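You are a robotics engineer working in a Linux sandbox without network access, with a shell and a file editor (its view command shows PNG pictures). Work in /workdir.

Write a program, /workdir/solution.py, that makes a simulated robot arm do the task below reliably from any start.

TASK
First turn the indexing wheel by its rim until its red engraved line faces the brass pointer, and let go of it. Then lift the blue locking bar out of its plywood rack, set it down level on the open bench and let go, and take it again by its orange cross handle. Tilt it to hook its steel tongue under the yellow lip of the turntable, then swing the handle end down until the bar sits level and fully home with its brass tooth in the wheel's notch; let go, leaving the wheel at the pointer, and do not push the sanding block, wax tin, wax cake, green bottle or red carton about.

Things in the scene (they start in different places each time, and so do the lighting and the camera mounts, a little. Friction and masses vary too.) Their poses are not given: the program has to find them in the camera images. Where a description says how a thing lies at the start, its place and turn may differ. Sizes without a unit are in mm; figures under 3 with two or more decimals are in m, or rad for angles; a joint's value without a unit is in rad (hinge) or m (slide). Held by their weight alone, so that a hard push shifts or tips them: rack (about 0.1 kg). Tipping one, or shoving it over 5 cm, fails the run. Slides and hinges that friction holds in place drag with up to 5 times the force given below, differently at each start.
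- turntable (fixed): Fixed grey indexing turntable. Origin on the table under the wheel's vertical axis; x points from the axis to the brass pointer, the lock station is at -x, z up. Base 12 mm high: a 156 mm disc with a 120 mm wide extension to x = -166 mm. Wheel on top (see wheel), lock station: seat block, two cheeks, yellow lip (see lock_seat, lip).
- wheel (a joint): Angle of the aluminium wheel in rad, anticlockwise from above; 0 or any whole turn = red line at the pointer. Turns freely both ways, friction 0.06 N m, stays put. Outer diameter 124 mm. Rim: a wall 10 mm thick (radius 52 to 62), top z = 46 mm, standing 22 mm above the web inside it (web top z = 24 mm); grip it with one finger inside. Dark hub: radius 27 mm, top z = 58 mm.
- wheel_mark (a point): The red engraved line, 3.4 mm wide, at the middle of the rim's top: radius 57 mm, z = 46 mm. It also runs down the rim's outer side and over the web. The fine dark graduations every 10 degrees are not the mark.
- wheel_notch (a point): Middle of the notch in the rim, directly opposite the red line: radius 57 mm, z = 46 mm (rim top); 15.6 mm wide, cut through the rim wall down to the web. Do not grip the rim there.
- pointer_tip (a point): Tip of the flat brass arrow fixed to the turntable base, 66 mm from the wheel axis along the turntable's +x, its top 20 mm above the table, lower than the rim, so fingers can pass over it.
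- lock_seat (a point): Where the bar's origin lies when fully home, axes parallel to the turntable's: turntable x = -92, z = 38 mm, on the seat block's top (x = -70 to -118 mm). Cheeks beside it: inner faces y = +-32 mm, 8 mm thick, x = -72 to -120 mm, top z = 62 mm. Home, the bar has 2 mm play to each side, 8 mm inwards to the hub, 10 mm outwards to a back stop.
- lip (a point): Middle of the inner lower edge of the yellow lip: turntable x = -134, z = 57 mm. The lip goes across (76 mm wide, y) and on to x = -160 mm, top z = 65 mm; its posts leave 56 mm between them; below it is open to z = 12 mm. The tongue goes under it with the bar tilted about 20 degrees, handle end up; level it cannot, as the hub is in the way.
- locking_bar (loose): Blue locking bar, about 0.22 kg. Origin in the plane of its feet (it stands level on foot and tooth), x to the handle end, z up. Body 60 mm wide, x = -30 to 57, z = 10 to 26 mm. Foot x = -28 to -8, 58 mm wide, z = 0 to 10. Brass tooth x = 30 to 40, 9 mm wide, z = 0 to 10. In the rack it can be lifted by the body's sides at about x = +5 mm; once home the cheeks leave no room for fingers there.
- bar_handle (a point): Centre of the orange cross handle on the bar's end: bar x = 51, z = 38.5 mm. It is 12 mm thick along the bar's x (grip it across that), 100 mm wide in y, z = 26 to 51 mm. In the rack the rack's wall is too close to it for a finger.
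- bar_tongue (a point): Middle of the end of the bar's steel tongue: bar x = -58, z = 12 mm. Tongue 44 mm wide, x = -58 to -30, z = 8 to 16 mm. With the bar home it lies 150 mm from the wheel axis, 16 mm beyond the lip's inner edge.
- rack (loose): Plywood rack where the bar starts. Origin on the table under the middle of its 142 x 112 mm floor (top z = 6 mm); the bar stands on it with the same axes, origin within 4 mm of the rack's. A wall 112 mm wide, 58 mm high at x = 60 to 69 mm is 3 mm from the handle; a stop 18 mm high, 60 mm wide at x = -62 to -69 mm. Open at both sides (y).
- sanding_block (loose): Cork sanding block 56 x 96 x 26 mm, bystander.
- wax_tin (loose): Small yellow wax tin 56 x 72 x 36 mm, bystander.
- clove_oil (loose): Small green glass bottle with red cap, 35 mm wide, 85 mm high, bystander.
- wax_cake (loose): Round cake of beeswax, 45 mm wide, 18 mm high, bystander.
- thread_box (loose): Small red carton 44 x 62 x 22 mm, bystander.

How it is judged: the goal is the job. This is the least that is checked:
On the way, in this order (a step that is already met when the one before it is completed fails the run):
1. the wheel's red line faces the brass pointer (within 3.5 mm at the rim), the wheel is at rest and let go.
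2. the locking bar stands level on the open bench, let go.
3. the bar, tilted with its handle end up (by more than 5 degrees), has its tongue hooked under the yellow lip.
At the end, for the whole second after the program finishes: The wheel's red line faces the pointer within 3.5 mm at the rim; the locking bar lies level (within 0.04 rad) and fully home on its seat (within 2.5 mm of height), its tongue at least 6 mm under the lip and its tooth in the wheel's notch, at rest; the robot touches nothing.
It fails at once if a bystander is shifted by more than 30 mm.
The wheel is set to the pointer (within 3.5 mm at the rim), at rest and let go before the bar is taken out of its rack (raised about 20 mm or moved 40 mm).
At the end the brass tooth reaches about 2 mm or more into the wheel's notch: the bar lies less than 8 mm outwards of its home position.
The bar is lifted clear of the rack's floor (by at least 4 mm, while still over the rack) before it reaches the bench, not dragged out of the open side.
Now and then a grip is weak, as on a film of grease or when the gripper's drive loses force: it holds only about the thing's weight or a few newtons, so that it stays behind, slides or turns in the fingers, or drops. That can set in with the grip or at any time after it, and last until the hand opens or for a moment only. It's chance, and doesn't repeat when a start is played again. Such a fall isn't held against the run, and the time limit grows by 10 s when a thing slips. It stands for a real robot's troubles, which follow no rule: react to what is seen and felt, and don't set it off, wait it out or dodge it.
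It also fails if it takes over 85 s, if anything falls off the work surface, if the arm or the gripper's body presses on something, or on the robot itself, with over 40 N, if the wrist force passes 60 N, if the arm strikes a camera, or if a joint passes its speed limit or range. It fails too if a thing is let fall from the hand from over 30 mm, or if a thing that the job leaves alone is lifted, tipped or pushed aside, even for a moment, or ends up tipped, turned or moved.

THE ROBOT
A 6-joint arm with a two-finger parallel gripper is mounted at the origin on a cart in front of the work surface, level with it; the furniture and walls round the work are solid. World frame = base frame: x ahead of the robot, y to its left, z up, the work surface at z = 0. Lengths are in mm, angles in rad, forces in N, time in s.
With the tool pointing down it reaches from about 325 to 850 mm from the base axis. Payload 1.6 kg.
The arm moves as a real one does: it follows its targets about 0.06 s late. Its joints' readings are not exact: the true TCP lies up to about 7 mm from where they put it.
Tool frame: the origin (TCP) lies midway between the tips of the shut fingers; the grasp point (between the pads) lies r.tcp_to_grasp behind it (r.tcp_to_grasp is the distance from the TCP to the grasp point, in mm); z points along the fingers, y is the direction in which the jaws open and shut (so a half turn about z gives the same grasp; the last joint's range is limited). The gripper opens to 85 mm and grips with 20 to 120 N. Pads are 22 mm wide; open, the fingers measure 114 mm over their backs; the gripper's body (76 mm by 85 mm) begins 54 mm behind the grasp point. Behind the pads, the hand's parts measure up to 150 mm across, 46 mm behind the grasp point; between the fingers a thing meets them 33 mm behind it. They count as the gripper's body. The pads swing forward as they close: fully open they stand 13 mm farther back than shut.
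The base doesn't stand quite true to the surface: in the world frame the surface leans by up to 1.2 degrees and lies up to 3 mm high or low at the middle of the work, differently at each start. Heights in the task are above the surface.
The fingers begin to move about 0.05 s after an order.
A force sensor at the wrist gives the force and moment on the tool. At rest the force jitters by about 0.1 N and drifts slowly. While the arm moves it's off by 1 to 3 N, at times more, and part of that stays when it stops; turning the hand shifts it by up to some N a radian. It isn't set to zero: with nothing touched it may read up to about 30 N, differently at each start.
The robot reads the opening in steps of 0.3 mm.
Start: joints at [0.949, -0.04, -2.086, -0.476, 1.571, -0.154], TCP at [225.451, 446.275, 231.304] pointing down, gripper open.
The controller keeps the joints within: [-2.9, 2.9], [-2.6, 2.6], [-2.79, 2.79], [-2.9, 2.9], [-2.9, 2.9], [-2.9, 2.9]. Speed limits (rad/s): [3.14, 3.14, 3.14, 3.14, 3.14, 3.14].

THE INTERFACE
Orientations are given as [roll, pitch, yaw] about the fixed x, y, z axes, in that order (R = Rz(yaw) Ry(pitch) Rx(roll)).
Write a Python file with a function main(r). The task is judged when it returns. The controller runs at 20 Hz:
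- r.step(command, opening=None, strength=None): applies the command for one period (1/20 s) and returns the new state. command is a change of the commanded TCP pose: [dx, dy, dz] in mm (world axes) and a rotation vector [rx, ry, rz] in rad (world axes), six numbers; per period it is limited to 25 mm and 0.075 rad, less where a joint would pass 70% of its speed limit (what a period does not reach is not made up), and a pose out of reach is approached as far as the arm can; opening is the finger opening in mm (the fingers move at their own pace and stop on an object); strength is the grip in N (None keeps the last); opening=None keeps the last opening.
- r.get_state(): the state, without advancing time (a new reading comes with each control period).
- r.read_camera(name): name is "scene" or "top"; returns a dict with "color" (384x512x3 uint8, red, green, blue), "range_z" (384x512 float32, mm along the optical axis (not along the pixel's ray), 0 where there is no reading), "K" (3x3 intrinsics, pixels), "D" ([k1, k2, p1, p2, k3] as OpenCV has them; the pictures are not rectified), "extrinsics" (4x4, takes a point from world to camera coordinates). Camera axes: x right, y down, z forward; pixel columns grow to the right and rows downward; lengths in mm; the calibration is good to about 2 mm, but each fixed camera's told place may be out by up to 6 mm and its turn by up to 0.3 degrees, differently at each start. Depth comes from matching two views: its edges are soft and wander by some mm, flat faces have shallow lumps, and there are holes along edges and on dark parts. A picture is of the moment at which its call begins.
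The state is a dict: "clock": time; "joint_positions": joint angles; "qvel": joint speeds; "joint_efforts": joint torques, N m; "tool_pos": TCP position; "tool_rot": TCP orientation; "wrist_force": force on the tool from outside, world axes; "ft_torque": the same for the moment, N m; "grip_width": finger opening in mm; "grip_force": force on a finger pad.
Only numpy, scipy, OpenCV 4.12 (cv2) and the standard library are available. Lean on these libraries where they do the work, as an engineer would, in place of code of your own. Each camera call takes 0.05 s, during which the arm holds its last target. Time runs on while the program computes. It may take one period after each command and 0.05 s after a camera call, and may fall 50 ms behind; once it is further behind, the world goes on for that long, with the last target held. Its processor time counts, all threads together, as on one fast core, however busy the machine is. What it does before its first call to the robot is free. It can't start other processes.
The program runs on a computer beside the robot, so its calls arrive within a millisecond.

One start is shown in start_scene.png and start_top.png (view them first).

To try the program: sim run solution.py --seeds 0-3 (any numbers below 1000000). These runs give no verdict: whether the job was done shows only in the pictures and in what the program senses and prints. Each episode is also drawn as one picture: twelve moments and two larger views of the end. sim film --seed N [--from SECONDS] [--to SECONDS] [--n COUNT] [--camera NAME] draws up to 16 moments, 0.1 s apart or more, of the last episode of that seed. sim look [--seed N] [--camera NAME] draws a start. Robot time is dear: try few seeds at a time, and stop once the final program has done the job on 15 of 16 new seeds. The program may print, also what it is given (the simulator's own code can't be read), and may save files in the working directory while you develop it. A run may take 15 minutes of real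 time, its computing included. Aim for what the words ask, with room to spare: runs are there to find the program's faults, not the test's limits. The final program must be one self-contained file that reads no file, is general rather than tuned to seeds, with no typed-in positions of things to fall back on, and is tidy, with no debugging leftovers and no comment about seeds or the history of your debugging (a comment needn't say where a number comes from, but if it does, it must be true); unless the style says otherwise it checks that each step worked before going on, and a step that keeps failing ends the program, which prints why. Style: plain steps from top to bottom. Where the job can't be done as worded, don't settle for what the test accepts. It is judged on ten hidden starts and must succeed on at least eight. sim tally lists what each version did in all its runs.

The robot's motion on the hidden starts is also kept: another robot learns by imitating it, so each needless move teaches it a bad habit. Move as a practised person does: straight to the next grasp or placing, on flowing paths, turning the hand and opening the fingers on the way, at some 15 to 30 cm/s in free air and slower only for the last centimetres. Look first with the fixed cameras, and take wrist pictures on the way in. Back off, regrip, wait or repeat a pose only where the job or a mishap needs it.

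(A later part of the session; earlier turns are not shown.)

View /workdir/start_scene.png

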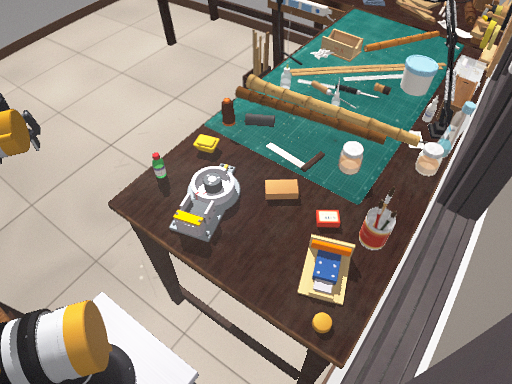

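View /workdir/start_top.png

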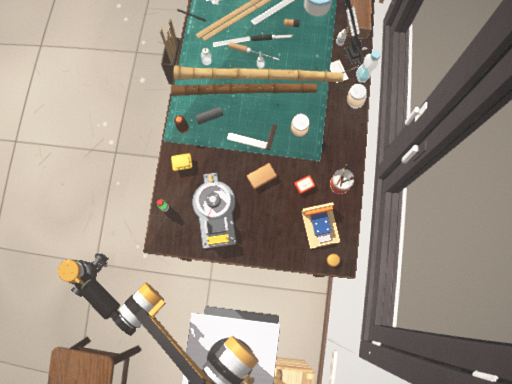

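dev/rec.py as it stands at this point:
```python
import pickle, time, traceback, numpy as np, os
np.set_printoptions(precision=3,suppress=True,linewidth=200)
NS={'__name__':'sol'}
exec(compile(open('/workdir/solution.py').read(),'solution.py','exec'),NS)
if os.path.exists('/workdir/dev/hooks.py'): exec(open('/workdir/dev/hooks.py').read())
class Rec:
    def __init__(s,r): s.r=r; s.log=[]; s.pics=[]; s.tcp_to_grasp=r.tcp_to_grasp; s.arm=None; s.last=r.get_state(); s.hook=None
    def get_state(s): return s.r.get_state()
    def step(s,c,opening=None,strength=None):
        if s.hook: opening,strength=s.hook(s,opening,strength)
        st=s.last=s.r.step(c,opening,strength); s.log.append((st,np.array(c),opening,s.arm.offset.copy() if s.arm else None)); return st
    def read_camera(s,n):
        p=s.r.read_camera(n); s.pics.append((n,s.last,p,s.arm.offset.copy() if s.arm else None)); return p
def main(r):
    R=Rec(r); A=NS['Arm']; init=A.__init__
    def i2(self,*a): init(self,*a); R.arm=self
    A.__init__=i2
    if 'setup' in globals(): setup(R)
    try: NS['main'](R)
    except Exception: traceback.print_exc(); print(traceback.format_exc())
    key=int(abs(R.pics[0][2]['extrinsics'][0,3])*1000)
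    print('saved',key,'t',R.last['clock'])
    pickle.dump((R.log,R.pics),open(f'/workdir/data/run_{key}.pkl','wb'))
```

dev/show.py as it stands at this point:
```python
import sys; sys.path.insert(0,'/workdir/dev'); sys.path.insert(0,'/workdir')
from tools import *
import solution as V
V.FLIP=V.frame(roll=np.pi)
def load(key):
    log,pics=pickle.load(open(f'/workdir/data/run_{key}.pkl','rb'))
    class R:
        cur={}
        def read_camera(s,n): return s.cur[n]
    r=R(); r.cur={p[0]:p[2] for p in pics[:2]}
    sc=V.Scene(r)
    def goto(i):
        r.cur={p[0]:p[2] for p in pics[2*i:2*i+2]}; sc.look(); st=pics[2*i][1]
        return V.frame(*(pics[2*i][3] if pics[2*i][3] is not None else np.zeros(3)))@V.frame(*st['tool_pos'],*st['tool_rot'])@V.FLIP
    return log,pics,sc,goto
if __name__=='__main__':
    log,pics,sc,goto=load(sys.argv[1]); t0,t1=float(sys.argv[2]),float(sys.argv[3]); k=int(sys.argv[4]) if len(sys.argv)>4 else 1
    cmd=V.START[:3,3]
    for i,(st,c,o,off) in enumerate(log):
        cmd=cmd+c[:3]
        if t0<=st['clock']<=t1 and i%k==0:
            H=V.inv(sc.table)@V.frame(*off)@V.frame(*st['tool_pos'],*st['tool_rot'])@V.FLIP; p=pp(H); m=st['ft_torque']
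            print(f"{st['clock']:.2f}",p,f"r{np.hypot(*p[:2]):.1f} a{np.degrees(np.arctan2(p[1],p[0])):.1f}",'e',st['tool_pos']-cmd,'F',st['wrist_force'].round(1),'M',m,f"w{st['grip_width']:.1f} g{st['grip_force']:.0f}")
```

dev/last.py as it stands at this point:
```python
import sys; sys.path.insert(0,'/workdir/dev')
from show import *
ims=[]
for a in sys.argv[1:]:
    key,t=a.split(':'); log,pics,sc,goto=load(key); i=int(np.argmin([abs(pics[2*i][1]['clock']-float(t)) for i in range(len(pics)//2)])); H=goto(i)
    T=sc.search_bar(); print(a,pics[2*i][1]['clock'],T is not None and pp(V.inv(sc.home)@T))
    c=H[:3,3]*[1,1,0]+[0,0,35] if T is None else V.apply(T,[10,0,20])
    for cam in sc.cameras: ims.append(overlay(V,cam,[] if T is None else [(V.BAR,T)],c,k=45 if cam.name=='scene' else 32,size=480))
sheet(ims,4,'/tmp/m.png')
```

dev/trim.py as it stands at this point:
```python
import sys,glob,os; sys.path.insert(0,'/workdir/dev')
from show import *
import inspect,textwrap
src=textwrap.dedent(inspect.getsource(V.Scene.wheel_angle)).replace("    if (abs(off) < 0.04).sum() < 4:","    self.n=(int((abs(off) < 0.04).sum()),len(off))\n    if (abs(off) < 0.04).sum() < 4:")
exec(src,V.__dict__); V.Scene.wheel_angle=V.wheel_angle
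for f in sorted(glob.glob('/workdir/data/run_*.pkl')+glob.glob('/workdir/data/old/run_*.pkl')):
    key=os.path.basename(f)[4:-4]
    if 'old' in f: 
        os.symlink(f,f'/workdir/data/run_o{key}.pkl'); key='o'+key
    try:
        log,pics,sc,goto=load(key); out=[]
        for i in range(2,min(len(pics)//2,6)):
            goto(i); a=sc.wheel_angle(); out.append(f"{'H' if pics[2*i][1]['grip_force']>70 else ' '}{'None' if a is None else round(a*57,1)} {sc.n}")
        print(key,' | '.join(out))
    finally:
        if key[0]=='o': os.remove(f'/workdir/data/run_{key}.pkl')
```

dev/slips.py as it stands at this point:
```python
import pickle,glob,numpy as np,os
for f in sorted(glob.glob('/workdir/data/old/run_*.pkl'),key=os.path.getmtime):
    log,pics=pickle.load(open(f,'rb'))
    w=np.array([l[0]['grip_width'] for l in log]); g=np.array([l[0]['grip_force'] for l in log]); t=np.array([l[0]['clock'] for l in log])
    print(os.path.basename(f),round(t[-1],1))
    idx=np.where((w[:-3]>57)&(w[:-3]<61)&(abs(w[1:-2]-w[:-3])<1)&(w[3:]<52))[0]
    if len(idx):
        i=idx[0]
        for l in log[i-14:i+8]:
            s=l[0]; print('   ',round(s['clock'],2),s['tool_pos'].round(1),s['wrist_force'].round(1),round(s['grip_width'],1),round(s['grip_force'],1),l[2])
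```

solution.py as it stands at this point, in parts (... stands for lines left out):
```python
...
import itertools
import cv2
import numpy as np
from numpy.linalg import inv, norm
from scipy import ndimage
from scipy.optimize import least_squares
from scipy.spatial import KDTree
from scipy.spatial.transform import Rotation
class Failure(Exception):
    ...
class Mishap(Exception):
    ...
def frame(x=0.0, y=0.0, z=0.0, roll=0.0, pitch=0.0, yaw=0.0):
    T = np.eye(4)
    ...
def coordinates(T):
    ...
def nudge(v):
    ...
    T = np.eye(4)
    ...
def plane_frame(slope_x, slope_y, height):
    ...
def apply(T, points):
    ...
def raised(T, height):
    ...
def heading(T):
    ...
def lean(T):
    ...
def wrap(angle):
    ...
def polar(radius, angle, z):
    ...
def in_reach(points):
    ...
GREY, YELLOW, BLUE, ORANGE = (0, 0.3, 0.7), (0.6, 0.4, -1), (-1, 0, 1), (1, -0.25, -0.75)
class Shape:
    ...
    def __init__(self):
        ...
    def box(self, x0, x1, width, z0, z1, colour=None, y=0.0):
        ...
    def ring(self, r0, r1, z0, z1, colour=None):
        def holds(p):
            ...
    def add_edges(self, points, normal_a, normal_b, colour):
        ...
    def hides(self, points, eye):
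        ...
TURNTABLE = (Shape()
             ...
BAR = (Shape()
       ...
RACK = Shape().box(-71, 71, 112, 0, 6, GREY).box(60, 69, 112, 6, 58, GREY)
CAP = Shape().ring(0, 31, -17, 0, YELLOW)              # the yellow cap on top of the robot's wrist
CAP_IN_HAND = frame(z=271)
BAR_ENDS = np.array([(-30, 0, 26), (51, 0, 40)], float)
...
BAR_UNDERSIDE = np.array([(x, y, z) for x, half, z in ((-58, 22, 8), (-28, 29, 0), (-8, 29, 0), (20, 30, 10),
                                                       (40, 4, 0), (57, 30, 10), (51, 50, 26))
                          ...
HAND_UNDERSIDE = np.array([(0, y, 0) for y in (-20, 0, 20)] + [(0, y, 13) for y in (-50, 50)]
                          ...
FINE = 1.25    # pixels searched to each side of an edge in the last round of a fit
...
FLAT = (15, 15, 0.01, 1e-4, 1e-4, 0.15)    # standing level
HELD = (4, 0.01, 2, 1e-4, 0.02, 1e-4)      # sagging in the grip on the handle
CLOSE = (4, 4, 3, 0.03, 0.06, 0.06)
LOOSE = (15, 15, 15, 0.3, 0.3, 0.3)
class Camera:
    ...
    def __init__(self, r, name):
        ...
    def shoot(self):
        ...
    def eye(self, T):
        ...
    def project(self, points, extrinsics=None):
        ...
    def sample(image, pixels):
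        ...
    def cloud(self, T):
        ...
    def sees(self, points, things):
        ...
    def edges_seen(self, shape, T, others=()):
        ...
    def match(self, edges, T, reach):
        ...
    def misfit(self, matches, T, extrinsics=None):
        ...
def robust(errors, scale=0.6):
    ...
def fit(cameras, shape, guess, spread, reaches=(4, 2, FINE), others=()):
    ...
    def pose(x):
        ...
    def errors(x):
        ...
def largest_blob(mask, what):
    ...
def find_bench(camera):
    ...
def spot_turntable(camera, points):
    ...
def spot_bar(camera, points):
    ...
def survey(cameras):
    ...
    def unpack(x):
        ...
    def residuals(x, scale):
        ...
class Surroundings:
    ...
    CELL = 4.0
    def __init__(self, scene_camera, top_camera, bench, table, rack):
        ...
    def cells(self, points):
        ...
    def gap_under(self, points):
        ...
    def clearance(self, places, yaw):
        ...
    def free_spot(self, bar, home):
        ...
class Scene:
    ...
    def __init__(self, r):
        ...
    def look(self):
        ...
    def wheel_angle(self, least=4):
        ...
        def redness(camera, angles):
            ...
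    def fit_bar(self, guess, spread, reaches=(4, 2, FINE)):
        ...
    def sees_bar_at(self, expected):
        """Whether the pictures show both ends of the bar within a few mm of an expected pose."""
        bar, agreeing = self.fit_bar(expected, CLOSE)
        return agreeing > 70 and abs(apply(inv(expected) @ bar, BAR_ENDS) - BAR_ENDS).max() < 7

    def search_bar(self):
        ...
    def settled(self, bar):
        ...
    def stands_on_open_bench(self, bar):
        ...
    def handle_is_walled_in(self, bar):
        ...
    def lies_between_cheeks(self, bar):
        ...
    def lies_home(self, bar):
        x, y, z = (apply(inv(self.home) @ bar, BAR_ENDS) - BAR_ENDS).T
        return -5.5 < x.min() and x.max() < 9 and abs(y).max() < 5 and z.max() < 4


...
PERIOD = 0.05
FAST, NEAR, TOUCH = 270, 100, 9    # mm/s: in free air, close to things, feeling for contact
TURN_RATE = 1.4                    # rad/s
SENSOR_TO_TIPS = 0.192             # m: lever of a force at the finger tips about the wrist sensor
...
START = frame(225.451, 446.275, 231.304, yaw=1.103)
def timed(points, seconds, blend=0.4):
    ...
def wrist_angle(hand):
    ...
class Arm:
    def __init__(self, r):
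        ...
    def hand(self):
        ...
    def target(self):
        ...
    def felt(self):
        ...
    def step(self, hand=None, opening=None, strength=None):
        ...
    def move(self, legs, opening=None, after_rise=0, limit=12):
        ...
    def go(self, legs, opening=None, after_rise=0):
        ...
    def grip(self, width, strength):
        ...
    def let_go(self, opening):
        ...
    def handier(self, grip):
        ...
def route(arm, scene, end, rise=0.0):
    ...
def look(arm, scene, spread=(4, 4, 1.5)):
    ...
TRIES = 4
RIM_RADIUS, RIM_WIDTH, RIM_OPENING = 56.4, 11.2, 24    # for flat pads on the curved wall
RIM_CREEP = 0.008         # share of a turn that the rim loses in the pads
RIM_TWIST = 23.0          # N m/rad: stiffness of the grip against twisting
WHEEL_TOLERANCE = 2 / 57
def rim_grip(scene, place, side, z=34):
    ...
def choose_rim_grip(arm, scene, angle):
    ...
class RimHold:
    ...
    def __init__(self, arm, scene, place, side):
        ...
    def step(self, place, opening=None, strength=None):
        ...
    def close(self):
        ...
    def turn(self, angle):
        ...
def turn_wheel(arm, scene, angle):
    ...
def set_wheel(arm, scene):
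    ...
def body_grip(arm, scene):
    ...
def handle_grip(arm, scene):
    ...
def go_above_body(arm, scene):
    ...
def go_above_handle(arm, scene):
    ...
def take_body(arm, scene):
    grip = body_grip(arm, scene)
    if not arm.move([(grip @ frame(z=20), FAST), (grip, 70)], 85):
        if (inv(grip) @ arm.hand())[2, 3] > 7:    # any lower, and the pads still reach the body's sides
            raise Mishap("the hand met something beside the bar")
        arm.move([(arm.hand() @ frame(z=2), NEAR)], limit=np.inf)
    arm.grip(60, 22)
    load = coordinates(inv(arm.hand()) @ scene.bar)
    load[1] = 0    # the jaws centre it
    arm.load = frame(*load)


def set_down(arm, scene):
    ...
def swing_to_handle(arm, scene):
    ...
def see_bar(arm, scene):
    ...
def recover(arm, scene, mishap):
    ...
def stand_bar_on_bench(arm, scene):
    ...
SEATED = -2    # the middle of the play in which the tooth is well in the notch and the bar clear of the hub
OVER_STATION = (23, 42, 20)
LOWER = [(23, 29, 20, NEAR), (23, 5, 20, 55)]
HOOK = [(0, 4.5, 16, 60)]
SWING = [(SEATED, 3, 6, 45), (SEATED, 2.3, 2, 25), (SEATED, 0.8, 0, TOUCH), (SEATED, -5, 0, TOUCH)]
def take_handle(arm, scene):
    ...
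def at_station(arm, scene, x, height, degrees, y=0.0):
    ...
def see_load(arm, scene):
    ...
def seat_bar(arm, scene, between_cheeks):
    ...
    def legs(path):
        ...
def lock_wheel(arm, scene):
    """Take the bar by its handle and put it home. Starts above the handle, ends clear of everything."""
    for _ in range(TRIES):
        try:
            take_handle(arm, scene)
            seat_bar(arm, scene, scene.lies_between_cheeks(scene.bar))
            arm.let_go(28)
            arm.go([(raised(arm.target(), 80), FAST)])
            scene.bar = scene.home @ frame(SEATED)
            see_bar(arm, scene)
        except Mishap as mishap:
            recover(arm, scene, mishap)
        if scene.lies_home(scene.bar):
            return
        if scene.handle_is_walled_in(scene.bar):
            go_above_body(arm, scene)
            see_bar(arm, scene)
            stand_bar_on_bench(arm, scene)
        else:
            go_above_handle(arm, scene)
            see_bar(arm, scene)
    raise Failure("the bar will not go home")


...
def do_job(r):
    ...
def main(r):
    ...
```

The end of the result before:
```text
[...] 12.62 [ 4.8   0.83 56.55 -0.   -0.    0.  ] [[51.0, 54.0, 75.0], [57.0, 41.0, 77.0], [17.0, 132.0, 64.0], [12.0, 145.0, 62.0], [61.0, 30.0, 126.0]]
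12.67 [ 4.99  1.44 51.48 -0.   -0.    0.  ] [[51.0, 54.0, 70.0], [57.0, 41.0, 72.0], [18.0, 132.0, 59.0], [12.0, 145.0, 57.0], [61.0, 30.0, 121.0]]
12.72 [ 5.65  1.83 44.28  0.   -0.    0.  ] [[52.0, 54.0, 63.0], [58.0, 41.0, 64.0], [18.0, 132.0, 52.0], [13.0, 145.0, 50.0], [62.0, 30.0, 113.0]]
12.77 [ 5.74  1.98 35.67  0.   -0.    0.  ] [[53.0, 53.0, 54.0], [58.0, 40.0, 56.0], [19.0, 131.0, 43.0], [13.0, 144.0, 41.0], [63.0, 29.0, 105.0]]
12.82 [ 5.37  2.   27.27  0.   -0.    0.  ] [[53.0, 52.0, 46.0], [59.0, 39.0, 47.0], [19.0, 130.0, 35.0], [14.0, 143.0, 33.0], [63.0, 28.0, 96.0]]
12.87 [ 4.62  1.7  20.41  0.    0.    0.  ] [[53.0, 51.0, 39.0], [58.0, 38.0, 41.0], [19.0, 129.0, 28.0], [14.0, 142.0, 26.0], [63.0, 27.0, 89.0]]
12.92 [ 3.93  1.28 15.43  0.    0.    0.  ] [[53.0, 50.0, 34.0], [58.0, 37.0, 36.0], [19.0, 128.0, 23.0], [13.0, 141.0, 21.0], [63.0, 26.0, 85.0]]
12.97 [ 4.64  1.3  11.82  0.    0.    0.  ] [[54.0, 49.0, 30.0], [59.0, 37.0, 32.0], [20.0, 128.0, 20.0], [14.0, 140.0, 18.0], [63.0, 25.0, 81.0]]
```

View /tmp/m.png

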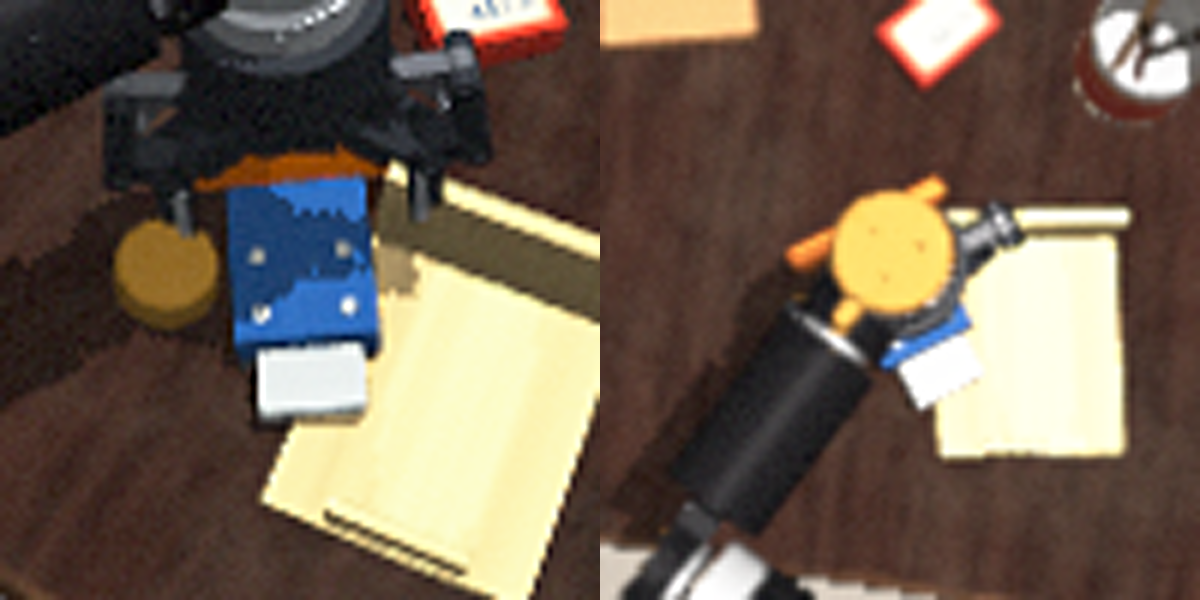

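```bash
cd /workdir && python3 - <<'E'
s=open('solution.py').read()
s=s.replace('''    if not arm.move([(grip @ frame(z=20), FAST), (grip, 70)], 85):
        if (inv(grip) @ arm.hand())[2, 3] > 7:    # any lower, and the pads still reach the body's sides
            raise Mishap("the hand met something beside the bar")
        arm.move([(arm.hand() @ frame(z=2), NEAR)], limit=np.inf)
''','''    arm.go([(grip @ frame(z=20), FAST), (grip, 70)], 85)
''')
s=s.replace("return -5.5 < x.min() and x.max() < 9 and","return abs(x).max() < 5.5 and")
open('solution.py','w').write(s)
E
sed -i 's/; n=6; st/; n=3; st/' dev/extra.py
echo "{347605:('low',13),353423:('body',9),363611:('body',10)}" > dev/plan.txt; sim run dev/rec.py --seeds 17-19 2>&1 | grep -v "sees"
```

```text
seed 17: ran (23.07 s, 0.47 s of it while the program computed)
  peaks (forces smoothed over 0.04 s; joint_speed as a share of its limit): {'wrist_N': 19.35, 'joint_speed': 0.44}
  printed:
    5.68 turned 79 left -0.17 [0.77  2.766 2.283]
    The red line is -0.4 mm from the pointer.
    INJECT body 9 9.6833
    Mishap: the bar slipped out of the fingers.
    10.68 see_bar True rel home [  18.793 -363.604  -32.       0.       0.       0.315]
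    11.53 see_bar False rel home [   8.036 -340.13   -26.008    0.01     0.08     0.297]
    15.97 see_bar True rel home [   6.011 -194.814  -38.      -0.      -0.      -0.006]
    20.82 seat False [-1.473 -0.329 -0.629 -0.001 -0.001  0.003]
    21.62 see_bar True rel home [-0.514  0.269 -0.    -0.     0.    -0.001]
    Done: the bar lies -0.5 mm inwards of home and +0.3 mm aside, the red line -0.3 mm from the pointer.
    saved 353423 t 21.625
seed 18: ran (19.19 s, 0.49 s of it while the program computed)
  peaks (forces smoothed over 0.04 s; joint_speed as a share of its limit): {'wrist_N': 20.14, 'joint_speed': 0.46}
  printed:
    6.86 turned 157 left None [ 4.695 -0.131  1.994]
    The red line is -0.4 mm from the pointer.
    13.36 see_bar True rel home [  53.043 -160.599  -38.      -0.      -0.      -0.009]
    INJECT low 13 16.6083
    Mishap: the bar slipped out of the fingers.
    17.61 see_bar False rel home [-5.212  0.    -0.072 -0.    -0.007 -0.   ]
    Done: the bar lies -5.2 mm inwards of home and +0.0 mm aside, the red line -0.4 mm from the pointer.
    saved 347605 t 17.6083
seed 19: ran (23.34 s, 0.39 s of it while the program computed)
  peaks (forces smoothed over 0.04 s; joint_speed as a share of its limit): {'wrist_N': 24.5, 'joint_speed': 0.45}
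  printed:
    6.17 turned 89 left None [-1.126  2.734  3.205]
    The red line is +1.0 mm from the pointer.
    INJECT body 10 9.7167
    Mishap: the bar slipped out of the fingers.
    10.72 see_bar True rel home [ 110.192 -337.529  -32.      -0.       0.      -0.052]
    11.57 see_bar False rel home [ 102.651 -288.581  -36.659   -0.218    0.089    0.139]
    16.44 see_bar True rel home [  63.357 -182.397  -38.      -0.      -0.       0.005]
    21.14 seat False [-1.39   0.337  1.028  0.001 -0.003  0.001]
    21.94 see_bar True rel home [-0.846  1.349 -0.    -0.    -0.     0.011]
    Done: the bar lies -0.8 mm inwards of home and +1.3 mm aside, the red line +1.0 mm from the pointer.
    saved 363611 t 21.9417
seed 17 drawn, picture: /workdir/pics/film_58_17.png
seed 18 drawn, picture: /workdir/pics/film_58_18.png
seed 19 drawn, picture: /workdir/pics/film_58_19.png
3 run
```

```bash
cd /workdir && cat dev/last.py dev/ov.py; python3 - <<'E'
import sys; sys.path.insert(0,'/workdir/dev')
from show import *
import cv2
rows=[]
for key,t in (('353423',10.68),('363611',10.72)):
    log,pics,sc,goto=load(key)
    i=int(np.argmin([abs(p[1]['clock']-t+0.1) for p in pics[::2]])); print(i,pics[2*i][1]['clock']); goto(i)
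    e=sc.bar; b,n=sc.fit_bar(e,V.CLOSE); print(n,(V.apply(V.inv(e)@b,V.BAR_ENDS)-V.BAR_ENDS).round(1), V.coordinates(V.inv(sc.home)@e))
    tl=[]
    for cam in sc.cameras:
        u,v=cam.project(e[:3,3][None])[0].astype(int); im=cv2.resize(cam.rgb[v-50:v+50,u-50:u+50].astype(np.uint8),None,fx=6,fy=6,interpolation=cv2.INTER_CUBIC)
        ed=cam.edges_seen(V.BAR,e,[(V.TURNTABLE,sc.table)]); m=cam.match(ed,b,V.FINE); ok=abs(cam.misfit(m,b))<0.7; print(cam.name,len(ed),ok.sum())
        for p in cam.project(V.apply(b,ed[:,0])): cv2.circle(im,tuple(((p-[u-50,v-50]+.5)*6).astype(int)),1,(255,0,0),-1)
        for p in m[1][ok]: cv2.circle(im,tuple(((p-[u-50,v-50]+.5)*6).astype(int)),2,(0,255,0),-1)
        tl.append(im)
    rows.append(np.hstack(tl))
cv2.imwrite('/tmp/m.png',np.vstack(rows)[...,::-1])
E
```

View /tmp/m.png

```text
import sys; sys.path.insert(0,'/workdir/dev')
from show import *
ims=[]
for a in sys.argv[1:]:
    key,t=a.split(':'); log,pics,sc,goto=load(key); i=int(np.argmin([abs(pics[2*i][1]['clock']-float(t)) for i in range(len(pics)//2)])); H=goto(i)
    T=sc.search_bar(); print(a,pics[2*i][1]['clock'],T is not None and pp(V.inv(sc.home)@T))
    c=H[:3,3]*[1,1,0]+[0,0,35] if T is None else V.apply(T,[10,0,20])
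    for cam in sc.cameras: ims.append(overlay(V,cam,[] if T is None else [(V.BAR,T)],c,k=45 if cam.name=='scene' else 32,size=480))
sheet(ims,4,'/tmp/m.png')
import sys; sys.path.insert(0,'/workdir/dev')
from show import *
# overlays of free fits at the given picture numbers: key:i
ims=[]
for a in sys.argv[1:]:
    key,i=a.split(':'); log,pics,sc,goto=load(key); i=int(i)%(len(pics)//2); goto(i)
    T,n=sc.fit_bar(sc.home,V.LOOSE); print(a,pics[2*i][1]['clock'],pp(V.inv(sc.home)@T),n)
    for cam in sc.cameras:
        k=30 if cam.name=='scene' else 24; size=480; c=V.apply(T,[10,0,20])
        im=overlay(V,cam,[],c,k=k,size=size); u,v=cam.project(c[None])[0].astype(int); f=size/(2*k)
        E=cam.edges_seen(V.BAR,sc.home,[(V.TURNTABLE,sc.table)])
        for P,col in ((cam.project(V.apply(sc.home,E[:,0])),(0,255,0)),(cam.project(V.apply(T,E[:,0])),(255,0,255))):
            for p in (P-[u-k,v-k]+.5)*f: cv2.circle(im,tuple(np.round((p-.5)*8).astype(int)),8,col,-1,cv2.LINE_AA,3)
        ims.append(im)
sheet(ims,4,'/tmp/m.png')
4 10.6833
92 [[ 1.   3.8 -0.9]
 [ 1.3  3.1 -2.4]] [  20.23 -368.03  -32.      0.      0.      0.32]
scene 141 47
top 105 43
4 10.7167
76 [[ 0.6  1.5  1.1]
 [ 0.7  6.5 -0.4]] [ 108.71 -348.68  -32.      0.      0.     -0.11]
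scene 140 39
top 142 35
```

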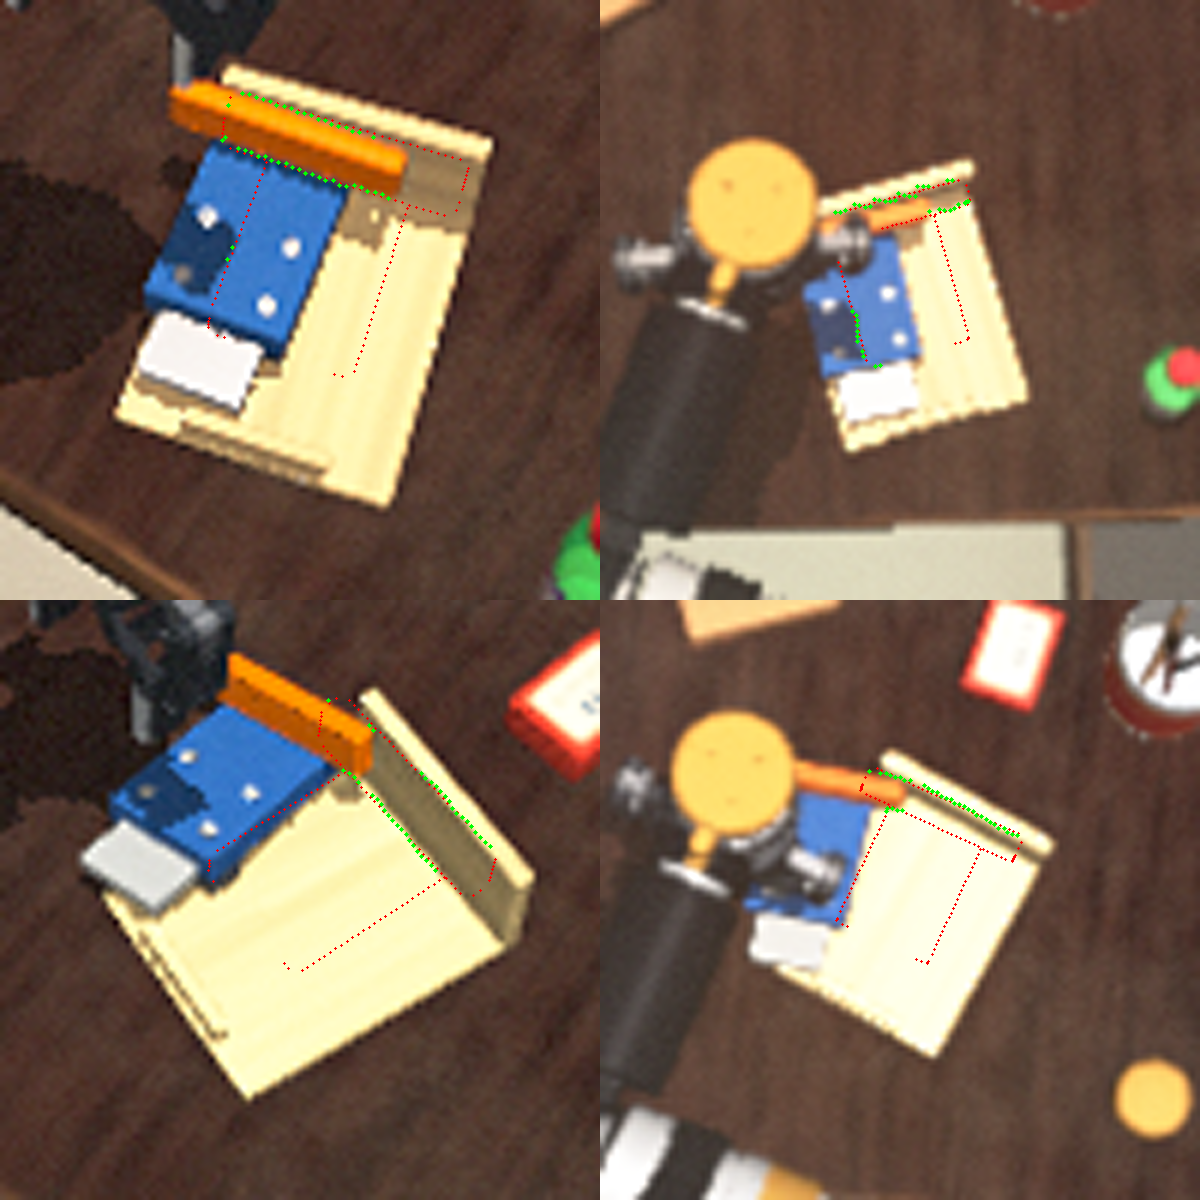

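```bash
cd /workdir && cat > dev/share.py <<'E'
import sys,glob,os; sys.path.insert(0,'/workdir/dev')
from show import *
for f in sorted(glob.glob('/workdir/data/run_*.pkl')+glob.glob('/workdir/data/old/run_*.pkl')):
    key=os.path.basename(f)[4:-4]
    if 'old' in f: 
        os.symlink(f,f'/workdir/data/run_o{key}.pkl'); key='o'+key
    try:
        log,pics,sc,goto=load(key); out=[]
        for i in range(3,len(pics)//2):
            goto(i); T=sc.search_bar()
            if T is None: out.append('None'); continue
            b,n=sc.fit_bar(T,V.CLOSE); m=sum(len(c.edges_seen(V.BAR,T,[(V.TURNTABLE,sc.table)])) for c in sc.cameras)
            out.append(f"{n}/{m}={n/m:.2f}")
        print(key,' '.join(out[:9]))
    finally:
        if key[0]=='o': os.remove(f'/workdir/data/run_{key}.pkl')
E
python3 dev/share.py
```

```text
o336363 None 166/208=0.80 145/195=0.74 171/190=0.90
o340484 114/135=0.84 161/189=0.85 202/256=0.79 172/194=0.89 147/179=0.82 178/196=0.91
o341548 None 170/196=0.87 172/230=0.75 178/187=0.95
o344607 131/137=0.96 151/166=0.91 127/136=0.93 172/196=0.88 197/247=0.80 167/181=0.92
o346928 117/131=0.89 149/180=0.83 213/245=0.87 173/179=0.97
o347552 140/163=0.86 155/182=0.85 162/214=0.76 178/196=0.91
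o354351 137/149=0.92 185/205=0.90 157/225=0.70 176/187=0.94 138/167=0.83 172/193=0.89 138/162=0.85 172/187=0.92 141/164=0.86
o354978 112/129=0.87 175/202=0.87 202/233=0.87 177/186=0.95
o355096 128/155=0.83 169/189=0.89 176/213=0.83 172/188=0.91
o355547 None 256/279=0.92 257/279=0.92 None 143/178=0.80 149/181=0.82 161/171=0.94
o361347 137/148=0.93 156/178=0.88 207/248=0.83 178/201=0.89
o364604 111/121=0.92 168/189=0.89 162/230=0.70 183/195=0.94
347605 None 167/191=0.87 220/235=0.94 164/174=0.94
350359 152/172=0.88 171/187=0.91 253/280=0.90 179/201=0.89 138/188=0.73 169/188=0.90
352806 None 128/148=0.86 71/173=0.41 145/162=0.90 179/204=0.88 191/207=0.92 200/215=0.93 190/243=0.78 178/186=0.96
353423 134/158=0.85 210/222=0.95 139/177=0.79 178/191=0.93 157/226=0.69 92/159=0.58
360574 122/137=0.89 154/192=0.80 123/153=0.80 131/166=0.79 127/145=0.88 128/161=0.80 135/186=0.73 128/162=0.79 132/165=0.80
361502 None 246/270=0.91 147/176=0.84 203/238=0.85 169/176=0.96
362353 268/278=0.96 None 169/213=0.79 154/230=0.67 187/203=0.92 158/190=0.83 169/184=0.92
363611 None 197/203=0.97 176/189=0.93 150/170=0.88 203/237=0.86 167/180=0.93
```

```bash
cd /workdir && python3 - <<'E'
s=open('solution.py').read()
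s=s.replace('''        """Whether the pictures show both ends of the bar within a few mm of an expected pose."""
        bar, agreeing = self.fit_bar(expected, CLOSE)
        return agreeing > 70 and abs(apply(inv(expected) @ bar, BAR_ENDS) - BAR_ENDS).max() < 7
''','''        """Whether the pictures show most of the bar's outline, with both its ends near an expected pose."""
        bar, agreeing = self.fit_bar(expected, CLOSE)
        outline = sum(len(camera.edges_seen(BAR, expected, [(TURNTABLE, self.table)])) for camera in self.cameras)
        return agreeing > max(70, outline / 2) and abs(apply(inv(expected) @ bar, BAR_ENDS) - BAR_ENDS).max() < 7
''')
s=s.replace("return abs(x).max() < 5.5 and","return -4.5 < x.min() and x.max() < 5.5 and")
open('solution.py','w').write(s)
E
awk 'length>120' solution.py; python3 -m pyflakes solution.py 2>&1 | head
echo "{347605:('low',13),353423:('body',9)}" > dev/plan.txt; sim run dev/rec.py --seeds 17-18 2>&1
```

```text
seed 17: ran (23.16 s, 0.41 s of it while the program computed)
  peaks (forces smoothed over 0.04 s; joint_speed as a share of its limit): {'wrist_N': 19.55, 'joint_speed': 0.44}
  printed:
    5.69 turned 79 left -0.19 [0.733 2.737 2.311]
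    The red line is -0.3 mm from the pointer.
    INJECT body 9 9.6917
    Mishap: the bar slipped out of the fingers.
        sees 107 [ 4.   2.9  1.   4.2  5.  -0.3]
    10.69 see_bar False rel home [  13.073 -336.946  -32.       0.      -0.       0.366]
        sees 133 [ 0.6 -0.6  0.1  0.7  0.3 -0.8]
    11.61 see_bar True rel home [  13.437 -336.998  -32.       0.       0.       0.377]
        sees 182 [ 0.6 -0.6  0.2  0.4 -0.9  1.3]
    16.26 see_bar True rel home [  10.005 -170.07   -38.      -0.      -0.      -0.001]
        sees 158 [ 1.2  1.2 -1.3  0.9  2.   0.4]
    20.96 seat False [-1.61  -0.307 -0.306 -0.001 -0.001  0.001]
        sees 178 [ 2.2  1.7 -2.3  2.1  1.5 -2. ]
    21.76 see_bar True rel home [-0.729  0.346 -0.    -0.     0.     0.001]
    Done: the bar lies -0.7 mm inwards of home and +0.3 mm aside, the red line -0.3 mm from the pointer.
    saved 353423 t 21.7583
seed 18: ran (23.93 s, 0.58 s of it while the program computed)
  peaks (forces smoothed over 0.04 s; joint_speed as a share of its limit): {'wrist_N': 20.16, 'joint_speed': 0.46}
  printed:
    6.96 turned 157 left None [ 4.681 -0.165  2.012]
    The red line is -0.4 mm from the pointer.
        sees 166 [ 0.   0.4  1.2 -0.3 -0.4  2.7]
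    13.46 see_bar True rel home [  53.08  -160.571  -38.      -0.      -0.      -0.009]
        sees 211 [ 1.8  1.6 -0.7  1.4  0.8  1.1]
    INJECT low 13 16.7083
    Mishap: the bar slipped out of the fingers.
        sees 0 [-0.3  0.7  0.1 -0.4  1.7  0.7]
    17.71 see_bar False rel home [-5.081  0.    -0.104 -0.    -0.01  -0.   ]
        sees 137 [ 0.2  1.6 -1.1  0.2  1.2 -1. ]
    18.48 see_bar True rel home [-5.123  1.073 -0.104  0.    -0.01  -0.006]
    21.73 seat True [-1.141  0.067  0.322  0.    -0.002 -0.   ]
        sees 187 [ 2.6  1.6 -1.6  2.7  1.2 -2.1]
    22.53 see_bar True rel home [ 0.069  0.303 -0.    -0.     0.    -0.003]
    Done: the bar lies +0.1 mm inwards of home and +0.3 mm aside, the red line -0.6 mm from the pointer.
    saved 347605 t 22.5333
seed 17 drawn, picture: /workdir/pics/film_60_17.png
seed 18 drawn, picture: /workdir/pics/film_60_18.png
2 run
```

```bash
cd /workdir && python3 - <<'E'
s=open('solution.py').read()
s=s.replace('''        if scene.lies_home(scene.bar):
            return
        if scene.handle_is_walled_in''','''        if scene.lies_home(scene.bar):
            return
        angle = scene.wheel_angle(least=8)
        if angle is not None and abs(angle) > 1.25 * WHEEL_TOLERANCE and scene.stands_on_open_bench(scene.bar):
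            print("The wheel has been knocked off the pointer.")
            set_wheel(arm, scene)
        if scene.handle_is_walled_in''')
open('solution.py','w').write(s)
E
cp dev/extra.py dev/extra_slip.txt
cat > dev/extra.py <<'E'
def extra(R):
    Sc=NS['Scene']; f=Sc.wheel_angle; st={'on':True}
    def g(self,least=4):
        if R.arm is not None and R.arm.load is not None: st['on']=False
        a=f(self,least); return a if a is None or not st['on'] else a-0.12
    Sc.wheel_angle=g
    def hook(R,o,s):
        if R.arm.load is not None: st['on']=False
        return o,s
    R.hook=hook
E
sim run dev/rec.py --seeds 14 2>&1 | grep -v sees
```

```text
seed 14: ran (25.56 s, 0.21 s of it while the program computed)
  peaks (forces smoothed over 0.04 s; joint_speed as a share of its limit): {'wrist_N': 13.86, 'joint_speed': 0.58}
  printed:
    6.06 turned 116 left None [-0.621  4.614  4.045]
    The red line is -0.2 mm from the pointer.
    12.81 see_bar True rel home [ -21.805 -152.083  -38.       0.      -0.      -0.001]
    The bar stopped short of its seat.
    The bar stopped short of its seat.
    23.36 seat False [-1.344 -1.803  3.752 -0.002 -0.005 -0.   ]
    24.16 see_bar True rel home [-1.326 -0.473  0.    -0.    -0.    -0.008]
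    Stopped: the bar is home, but the wheel has left the pointer.
    saved 350359 t 24.1583
seed 14 drawn, picture: /workdir/pics/film_61_14.png
1 run
```

```bash
cd /workdir && python3 dev/show.py 350359 16.2 17.6 2; echo; python3 dev/show.py 350359 22.2 23.8 1; python3 - <<'E'
import sys; sys.path.insert(0,'/workdir/dev')
from show import *
log,pics,sc,goto=load('350359')
for i in range(3,len(pics)//2):
    goto(i); a=sc.wheel_angle(); print(pics[2*i][1]['clock'],a and a*57)
e=sc.home@V.frame(-2); b,n=sc.fit_bar(e,V.CLOSE); print(n,(V.apply(V.inv(e)@b,V.BAR_ENDS)-V.BAR_ENDS).round(1))
E
python3 dev/ov.py 350359:-1 353423:-1
```

View /tmp/m.png

```text
16.26 [-53.83   0.4   92.08  15.16   0.02 -90.03] r53.8 a179.6 e [-0.03  0.28  0.  ] F [ 1.8  3.2 -4.5] M [-0.13  0.4   0.01] w10.3 g62
16.36 [-55.27   0.36  88.35  12.62   0.01 -89.97] r55.3 a179.6 e [-2.21 -0.26 -0.02] F [ 3.4  3.9 -4.4] M [-0.12  0.3   0.02] w10.3 g62
16.46 [-53.68   0.3   84.68   9.69   0.01 -89.95] r53.7 a179.7 e [-2.41 -0.36  0.3 ] F [ 3.6  2.8 -4.4] M [-0.08  0.18  0.  ] w10.3 g62
16.56 [-51.8    0.27  81.11   6.88   0.01 -89.95] r51.8 a179.7 e [-2.11 -0.33  0.18] F [ 3.9  4.1 -4.1] M [-0.06  0.11  0.02] w10.3 g62
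16.66 [-49.6    0.17  79.05   4.8   -0.02 -89.95] r49.6 a179.8 e [-1.13 -0.2   0.77] F [1.6 3.5 4.8] M [-0.1   0.59  0.02] w10.3 g64
16.76 [-49.01   0.17  79.37   4.68  -0.06 -89.95] r49.0 a179.8 e [ 0.61  0.14 -0.08] F [ 3.6  3.1 -0.5] M [-0.03  0.03  0.02] w10.3 g63
16.86 [-49.97   0.5   80.02   5.25  -0.07 -89.95] r50.0 a179.4 e [ 0.22  0.4  -0.92] F [ 3.8  3.2 -4.3] M [-0.04  0.1   0.01] w10.3 g62
16.96 [-50.64   0.73  83.52   7.37  -0.08 -89.92] r50.6 a179.2 e [ 1.15  0.84 -1.47] F [ 4.4  2.9 -4. ] M [-0.05  0.1   0.02] w10.3 g63
17.06 [-52.6    0.8   88.08  10.81  -0.08 -89.93] r52.6 a179.1 e [ 0.86  0.87 -2.04] F [ 3.   3.4 -3.7] M [-0.08  0.24  0.02] w10.3 g63
17.16 [-53.63   0.84  92.17  14.09  -0.07 -89.95] r53.6 a179.1 e [-1.13  0.47 -1.69] F [ 3.1  3.2 -3.9] M [-0.12  0.35  0.01] w10.3 g63
17.26 [-51.22   0.84  94.88  16.25  -0.07 -89.95] r51.2 a179.1 e [-2.88  0.08 -0.93] F [ 2.8  3.5 -4.2] M [-0.13  0.38  0.02] w10.3 g63
17.36 [-47.44   0.94  95.8   17.46  -0.06 -89.92] r47.4 a178.9 e [-4.33 -0.15 -1.43] F [ 3.5  3.7 -4.8] M [-0.12  0.42  0.01] w10.3 g63
17.46 [-42.3    0.81  97.78  18.53  -0.06 -89.9 ] r42.3 a178.9 e [-3.54 -0.1  -2.34] F [ 4.3  3.3 -4.7] M [-0.14  0.39  0.01] w10.3 g63
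17.56 [-38.71   0.65 101.71  19.21  -0.04 -89.92] r38.7 a179.0 e [-1.99  0.06 -5.04] F [ 3.4  2.9 -4.9] M [-0.16  0.42 -0.  ] w10.3 g63

22.21 [-53.97  -1.42  91.23  13.99   0.05 -90.02] r54.0 a-178.5 e [ 0.02 -0.04  0.06] F [ 2.1  4.4 -4.4] M [-0.11  0.38  0.01] w10.3 g62
22.26 [-55.09  -1.7   89.34  12.77   0.06 -90.07] r55.1 a-178.2 e [-1.24 -0.61 -0.02] F [ 2.7  3.  -3.8] M [-0.08  0.34  0.  ] w10.3 g62
22.31 [-54.99  -1.82  87.59  11.42   0.09 -90.16] r55.0 a-178.1 e [-1.84 -0.86  0.21] F [ 3.1  2.9 -4.2] M [-0.04  0.27 -0.  ] w10.3 g62
22.36 [-54.25  -1.82  85.76   9.97   0.11 -90.16] r54.3 a-178.1 e [-2.   -0.9   0.41] F [ 3.6  2.6 -3.4] M [-0.05  0.22  0.01] w10.3 g62
22.41 [-53.3   -1.83  83.88   8.47   0.12 -90.16] r53.3 a-178.0 e [-1.93 -0.89  0.49] F [ 3.4  4.1 -3.3] M [-0.04  0.17  0.01] w10.3 g62
22.46 [-52.34  -1.84  82.04   7.02   0.12 -90.16] r52.4 a-178.0 e [-1.78 -0.87  0.46] F [ 2.7  3.5 -4.7] M [-0.04  0.13  0.01] w10.3 g62
22.51 [-51.47  -1.83  80.32   5.68   0.13 -90.17] r51.5 a-178.0 e [-1.63 -0.83  0.33] F [ 3.3  2.4 -4.1] M [-0.04  0.1   0.01] w10.3 g62
22.56 [-50.73  -1.84  78.75   4.5    0.13 -90.17] r50.8 a-177.9 e [-1.5  -0.81  0.14] F [ 4.8  3.6 -4.4] M [-0.03  0.06  0.01] w10.3 g62
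22.61 [-50.12  -1.84  77.33   3.48   0.13 -90.17] r50.2 a-177.9 e [-1.44 -0.8  -0.07] F [ 4.1  2.6 -4.4] M [-0.02  0.05  0.02] w10.3 g62
22.66 [-49.62  -1.84  76.1    2.59   0.13 -90.17] r49.6 a-177.9 e [-1.42 -0.8  -0.22] F [ 4.3  3.4 -4.4] M [-0.03  0.04  0.01] w10.3 g62
22.71 [-49.08  -1.85  75.26   1.86   0.13 -90.18] r49.1 a-177.8 e [-1.29 -0.78 -0.11] F [ 4.3  3.2 -4.3] M [-0.02  0.02  0.02] w10.3 g62
22.76 [-48.49  -1.86  74.76   1.27   0.13 -90.18] r48.5 a-177.8 e [-1.03 -0.72  0.16] F [ 3.7  3.2 -3.3] M [-0.04  0.09  0.01] w10.3 g63
22.81 [-47.78  -1.86  74.62   0.85   0.13 -90.17] r47.8 a-177.8 e [-0.55 -0.61  0.64] F [ 3.6  3.4 -2. ] M [-0.03  0.1   0.01] w10.3 g63
22.86 [-47.24  -1.83  74.49   0.52   0.12 -90.16] r47.3 a-177.8 e [-0.19 -0.51  1.02] F [ 3.2  3.3 -1. ] M [-0.03  0.16  0.01] w10.3 g63
22.91 [-46.8   -1.8   74.32   0.27   0.09 -90.13] r46.8 a-177.8 e [ 0.11 -0.4   1.29] F [1.8 2.9 1.3] M [-0.05  0.31  0.01] w10.3 g63
22.96 [-46.5   -1.78  74.31   0.16   0.09 -90.13] r46.5 a-177.8 e [ 0.28  0.08 -0.3 ] F [2.9 3.5 0.4] M [-0.03  0.04  0.02] w10.3 g63
23.01 [-46.46  -1.79  74.35   0.18   0.09 -90.14] r46.5 a-177.8 e [ 0.32  0.07 -0.22] F [ 2.2  3.2 -0.2] M [-0.04  0.17  0.01] w10.3 g63
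23.06 [-46.45  -1.8   74.36   0.18   0.09 -90.14] r46.5 a-177.8 e [ 0.28  0.02 -0.02] F [ 2.1  3.2 -0.4] M [-0.04  0.17  0.01] w10.3 g63
23.11 [-46.47  -1.8   74.28   0.12   0.1  -90.14] r46.5 a-177.8 e [ 0.15 -0.08  0.29] F [3.4 3.5 2.4] M [-0.02 -0.1   0.01] w10.3 g63
23.16 [-46.38  -1.78  74.08  -0.12   0.09 -90.13] r46.4 a-177.8 e [ 0.1  -0.18  0.62] F [0.7 3.  5.3] M [-0.06  0.35  0.01] w10.3 g64
23.21 [-46.19  -1.75  73.87  -0.45   0.05 -90.1 ] r46.2 a-177.8 e [ 0.14 -0.23  0.94] F [-2.5  3.1  7.6] M [-0.1   0.76  0.  ] w10.3 g64
23.26 [-45.92  -1.71  73.76  -0.76  -0.03 -90.06] r46.0 a-177.9 e [ 0.3  -0.23  1.22] F [-2.9  2.4  7.6] M [-0.1   0.73 -0.03] w10.3 g64
23.31 [-45.72  -1.61  73.71  -1.    -0.12 -90.  ] r45.7 a-178.0 e [ 0.43 -0.13  1.35] F [-2.7  1.3  7.7] M [-0.32  0.66 -0.03] w10.3 g64
23.36 [-45.6   -1.63  73.67  -1.13  -0.12 -90.  ] r45.6 a-177.9 e [ 0.54 -0.13  1.36] F [-3.2  2.   8.6] M [-0.18  0.79 -0.04] w10.3 g64
23.41 [-45.56  -1.64  73.65  -1.17  -0.12 -90.  ] r45.6 a-177.9 e [ 0.58 -0.13  1.34] F [-3.   2.1  8.3] M [-0.17  0.7  -0.05] w10.3 g64
23.46 [-46.04  -1.63  73.09  -1.3   -0.09 -90.01] r46.1 a-178.0 e [ 0.11 -0.22  0.77] F [ 2.3  3.5 -2.3] M [-0.03  0.08  0.03] w16.2 g0
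23.51 [-46.14  -1.95  72.88  -1.34  -0.09 -90.04] r46.2 a-177.6 e [ 0.08 -0.56  0.56] F [ 3.4  2.9 -1.4] M [-0.04  0.04  0.03] w23.7 g0
23.56 [-46.26  -1.73  72.73  -1.37  -0.06 -90.03] r46.3 a-177.9 e [-0.08 -0.38 -0.08] F [ 4.4  3.6 -1.6] M [-0.02  0.05  0.01] w27.9 g0
23.61 [-46.7   -1.6   72.44  -1.49  -0.01 -90.04] r46.7 a-178.0 e [-0.53 -0.34 -2.56] F [ 4.3  2.9 -2.5] M [-0.04  0.04  0.03] w27.9 g0
23.66 [-47.48  -1.6   73.55  -1.67  -0.01 -90.03] r47.5 a-178.1 e [-1.3  -0.51 -6.52] F [ 3.7  3.5 -2.9] M [-0.05  0.07  0.03] w27.9 g0
23.71 [-47.7   -1.59  78.05  -1.74  -0.01 -90.03] r47.7 a-178.1 e [ -1.55  -0.54 -10.46] F [ 3.8  3.1 -3.5] M [-0.04  0.06  0.02] w27.9 g0
23.76 [-47.62  -1.64  85.99  -1.76  -0.   -90.03] r47.6 a-178.0 e [ -1.53  -0.54 -13.84] F [ 4.4  4.  -3. ] M [-0.03  0.05  0.02] w27.9 g0
8.1083 6.663324293537719
12.8083 6.527001398358387
15.0583 6.849981139882671
18.0583 6.9449784406931805
21.0083 6.855665514028755
24.1583 6.570625758954543
181 [[ 0.4  0.2 -2.8]
 [-1.  -1.2  3.7]]
350359:-1 24.1583 [ 2.35 -0.93 -1.97 -3.56 -7.26 -2.52] 177
353423:-1 21.7583 [ 1.06  1.37 -3.33 -2.68 -1.05 -1.1 ] 176
```

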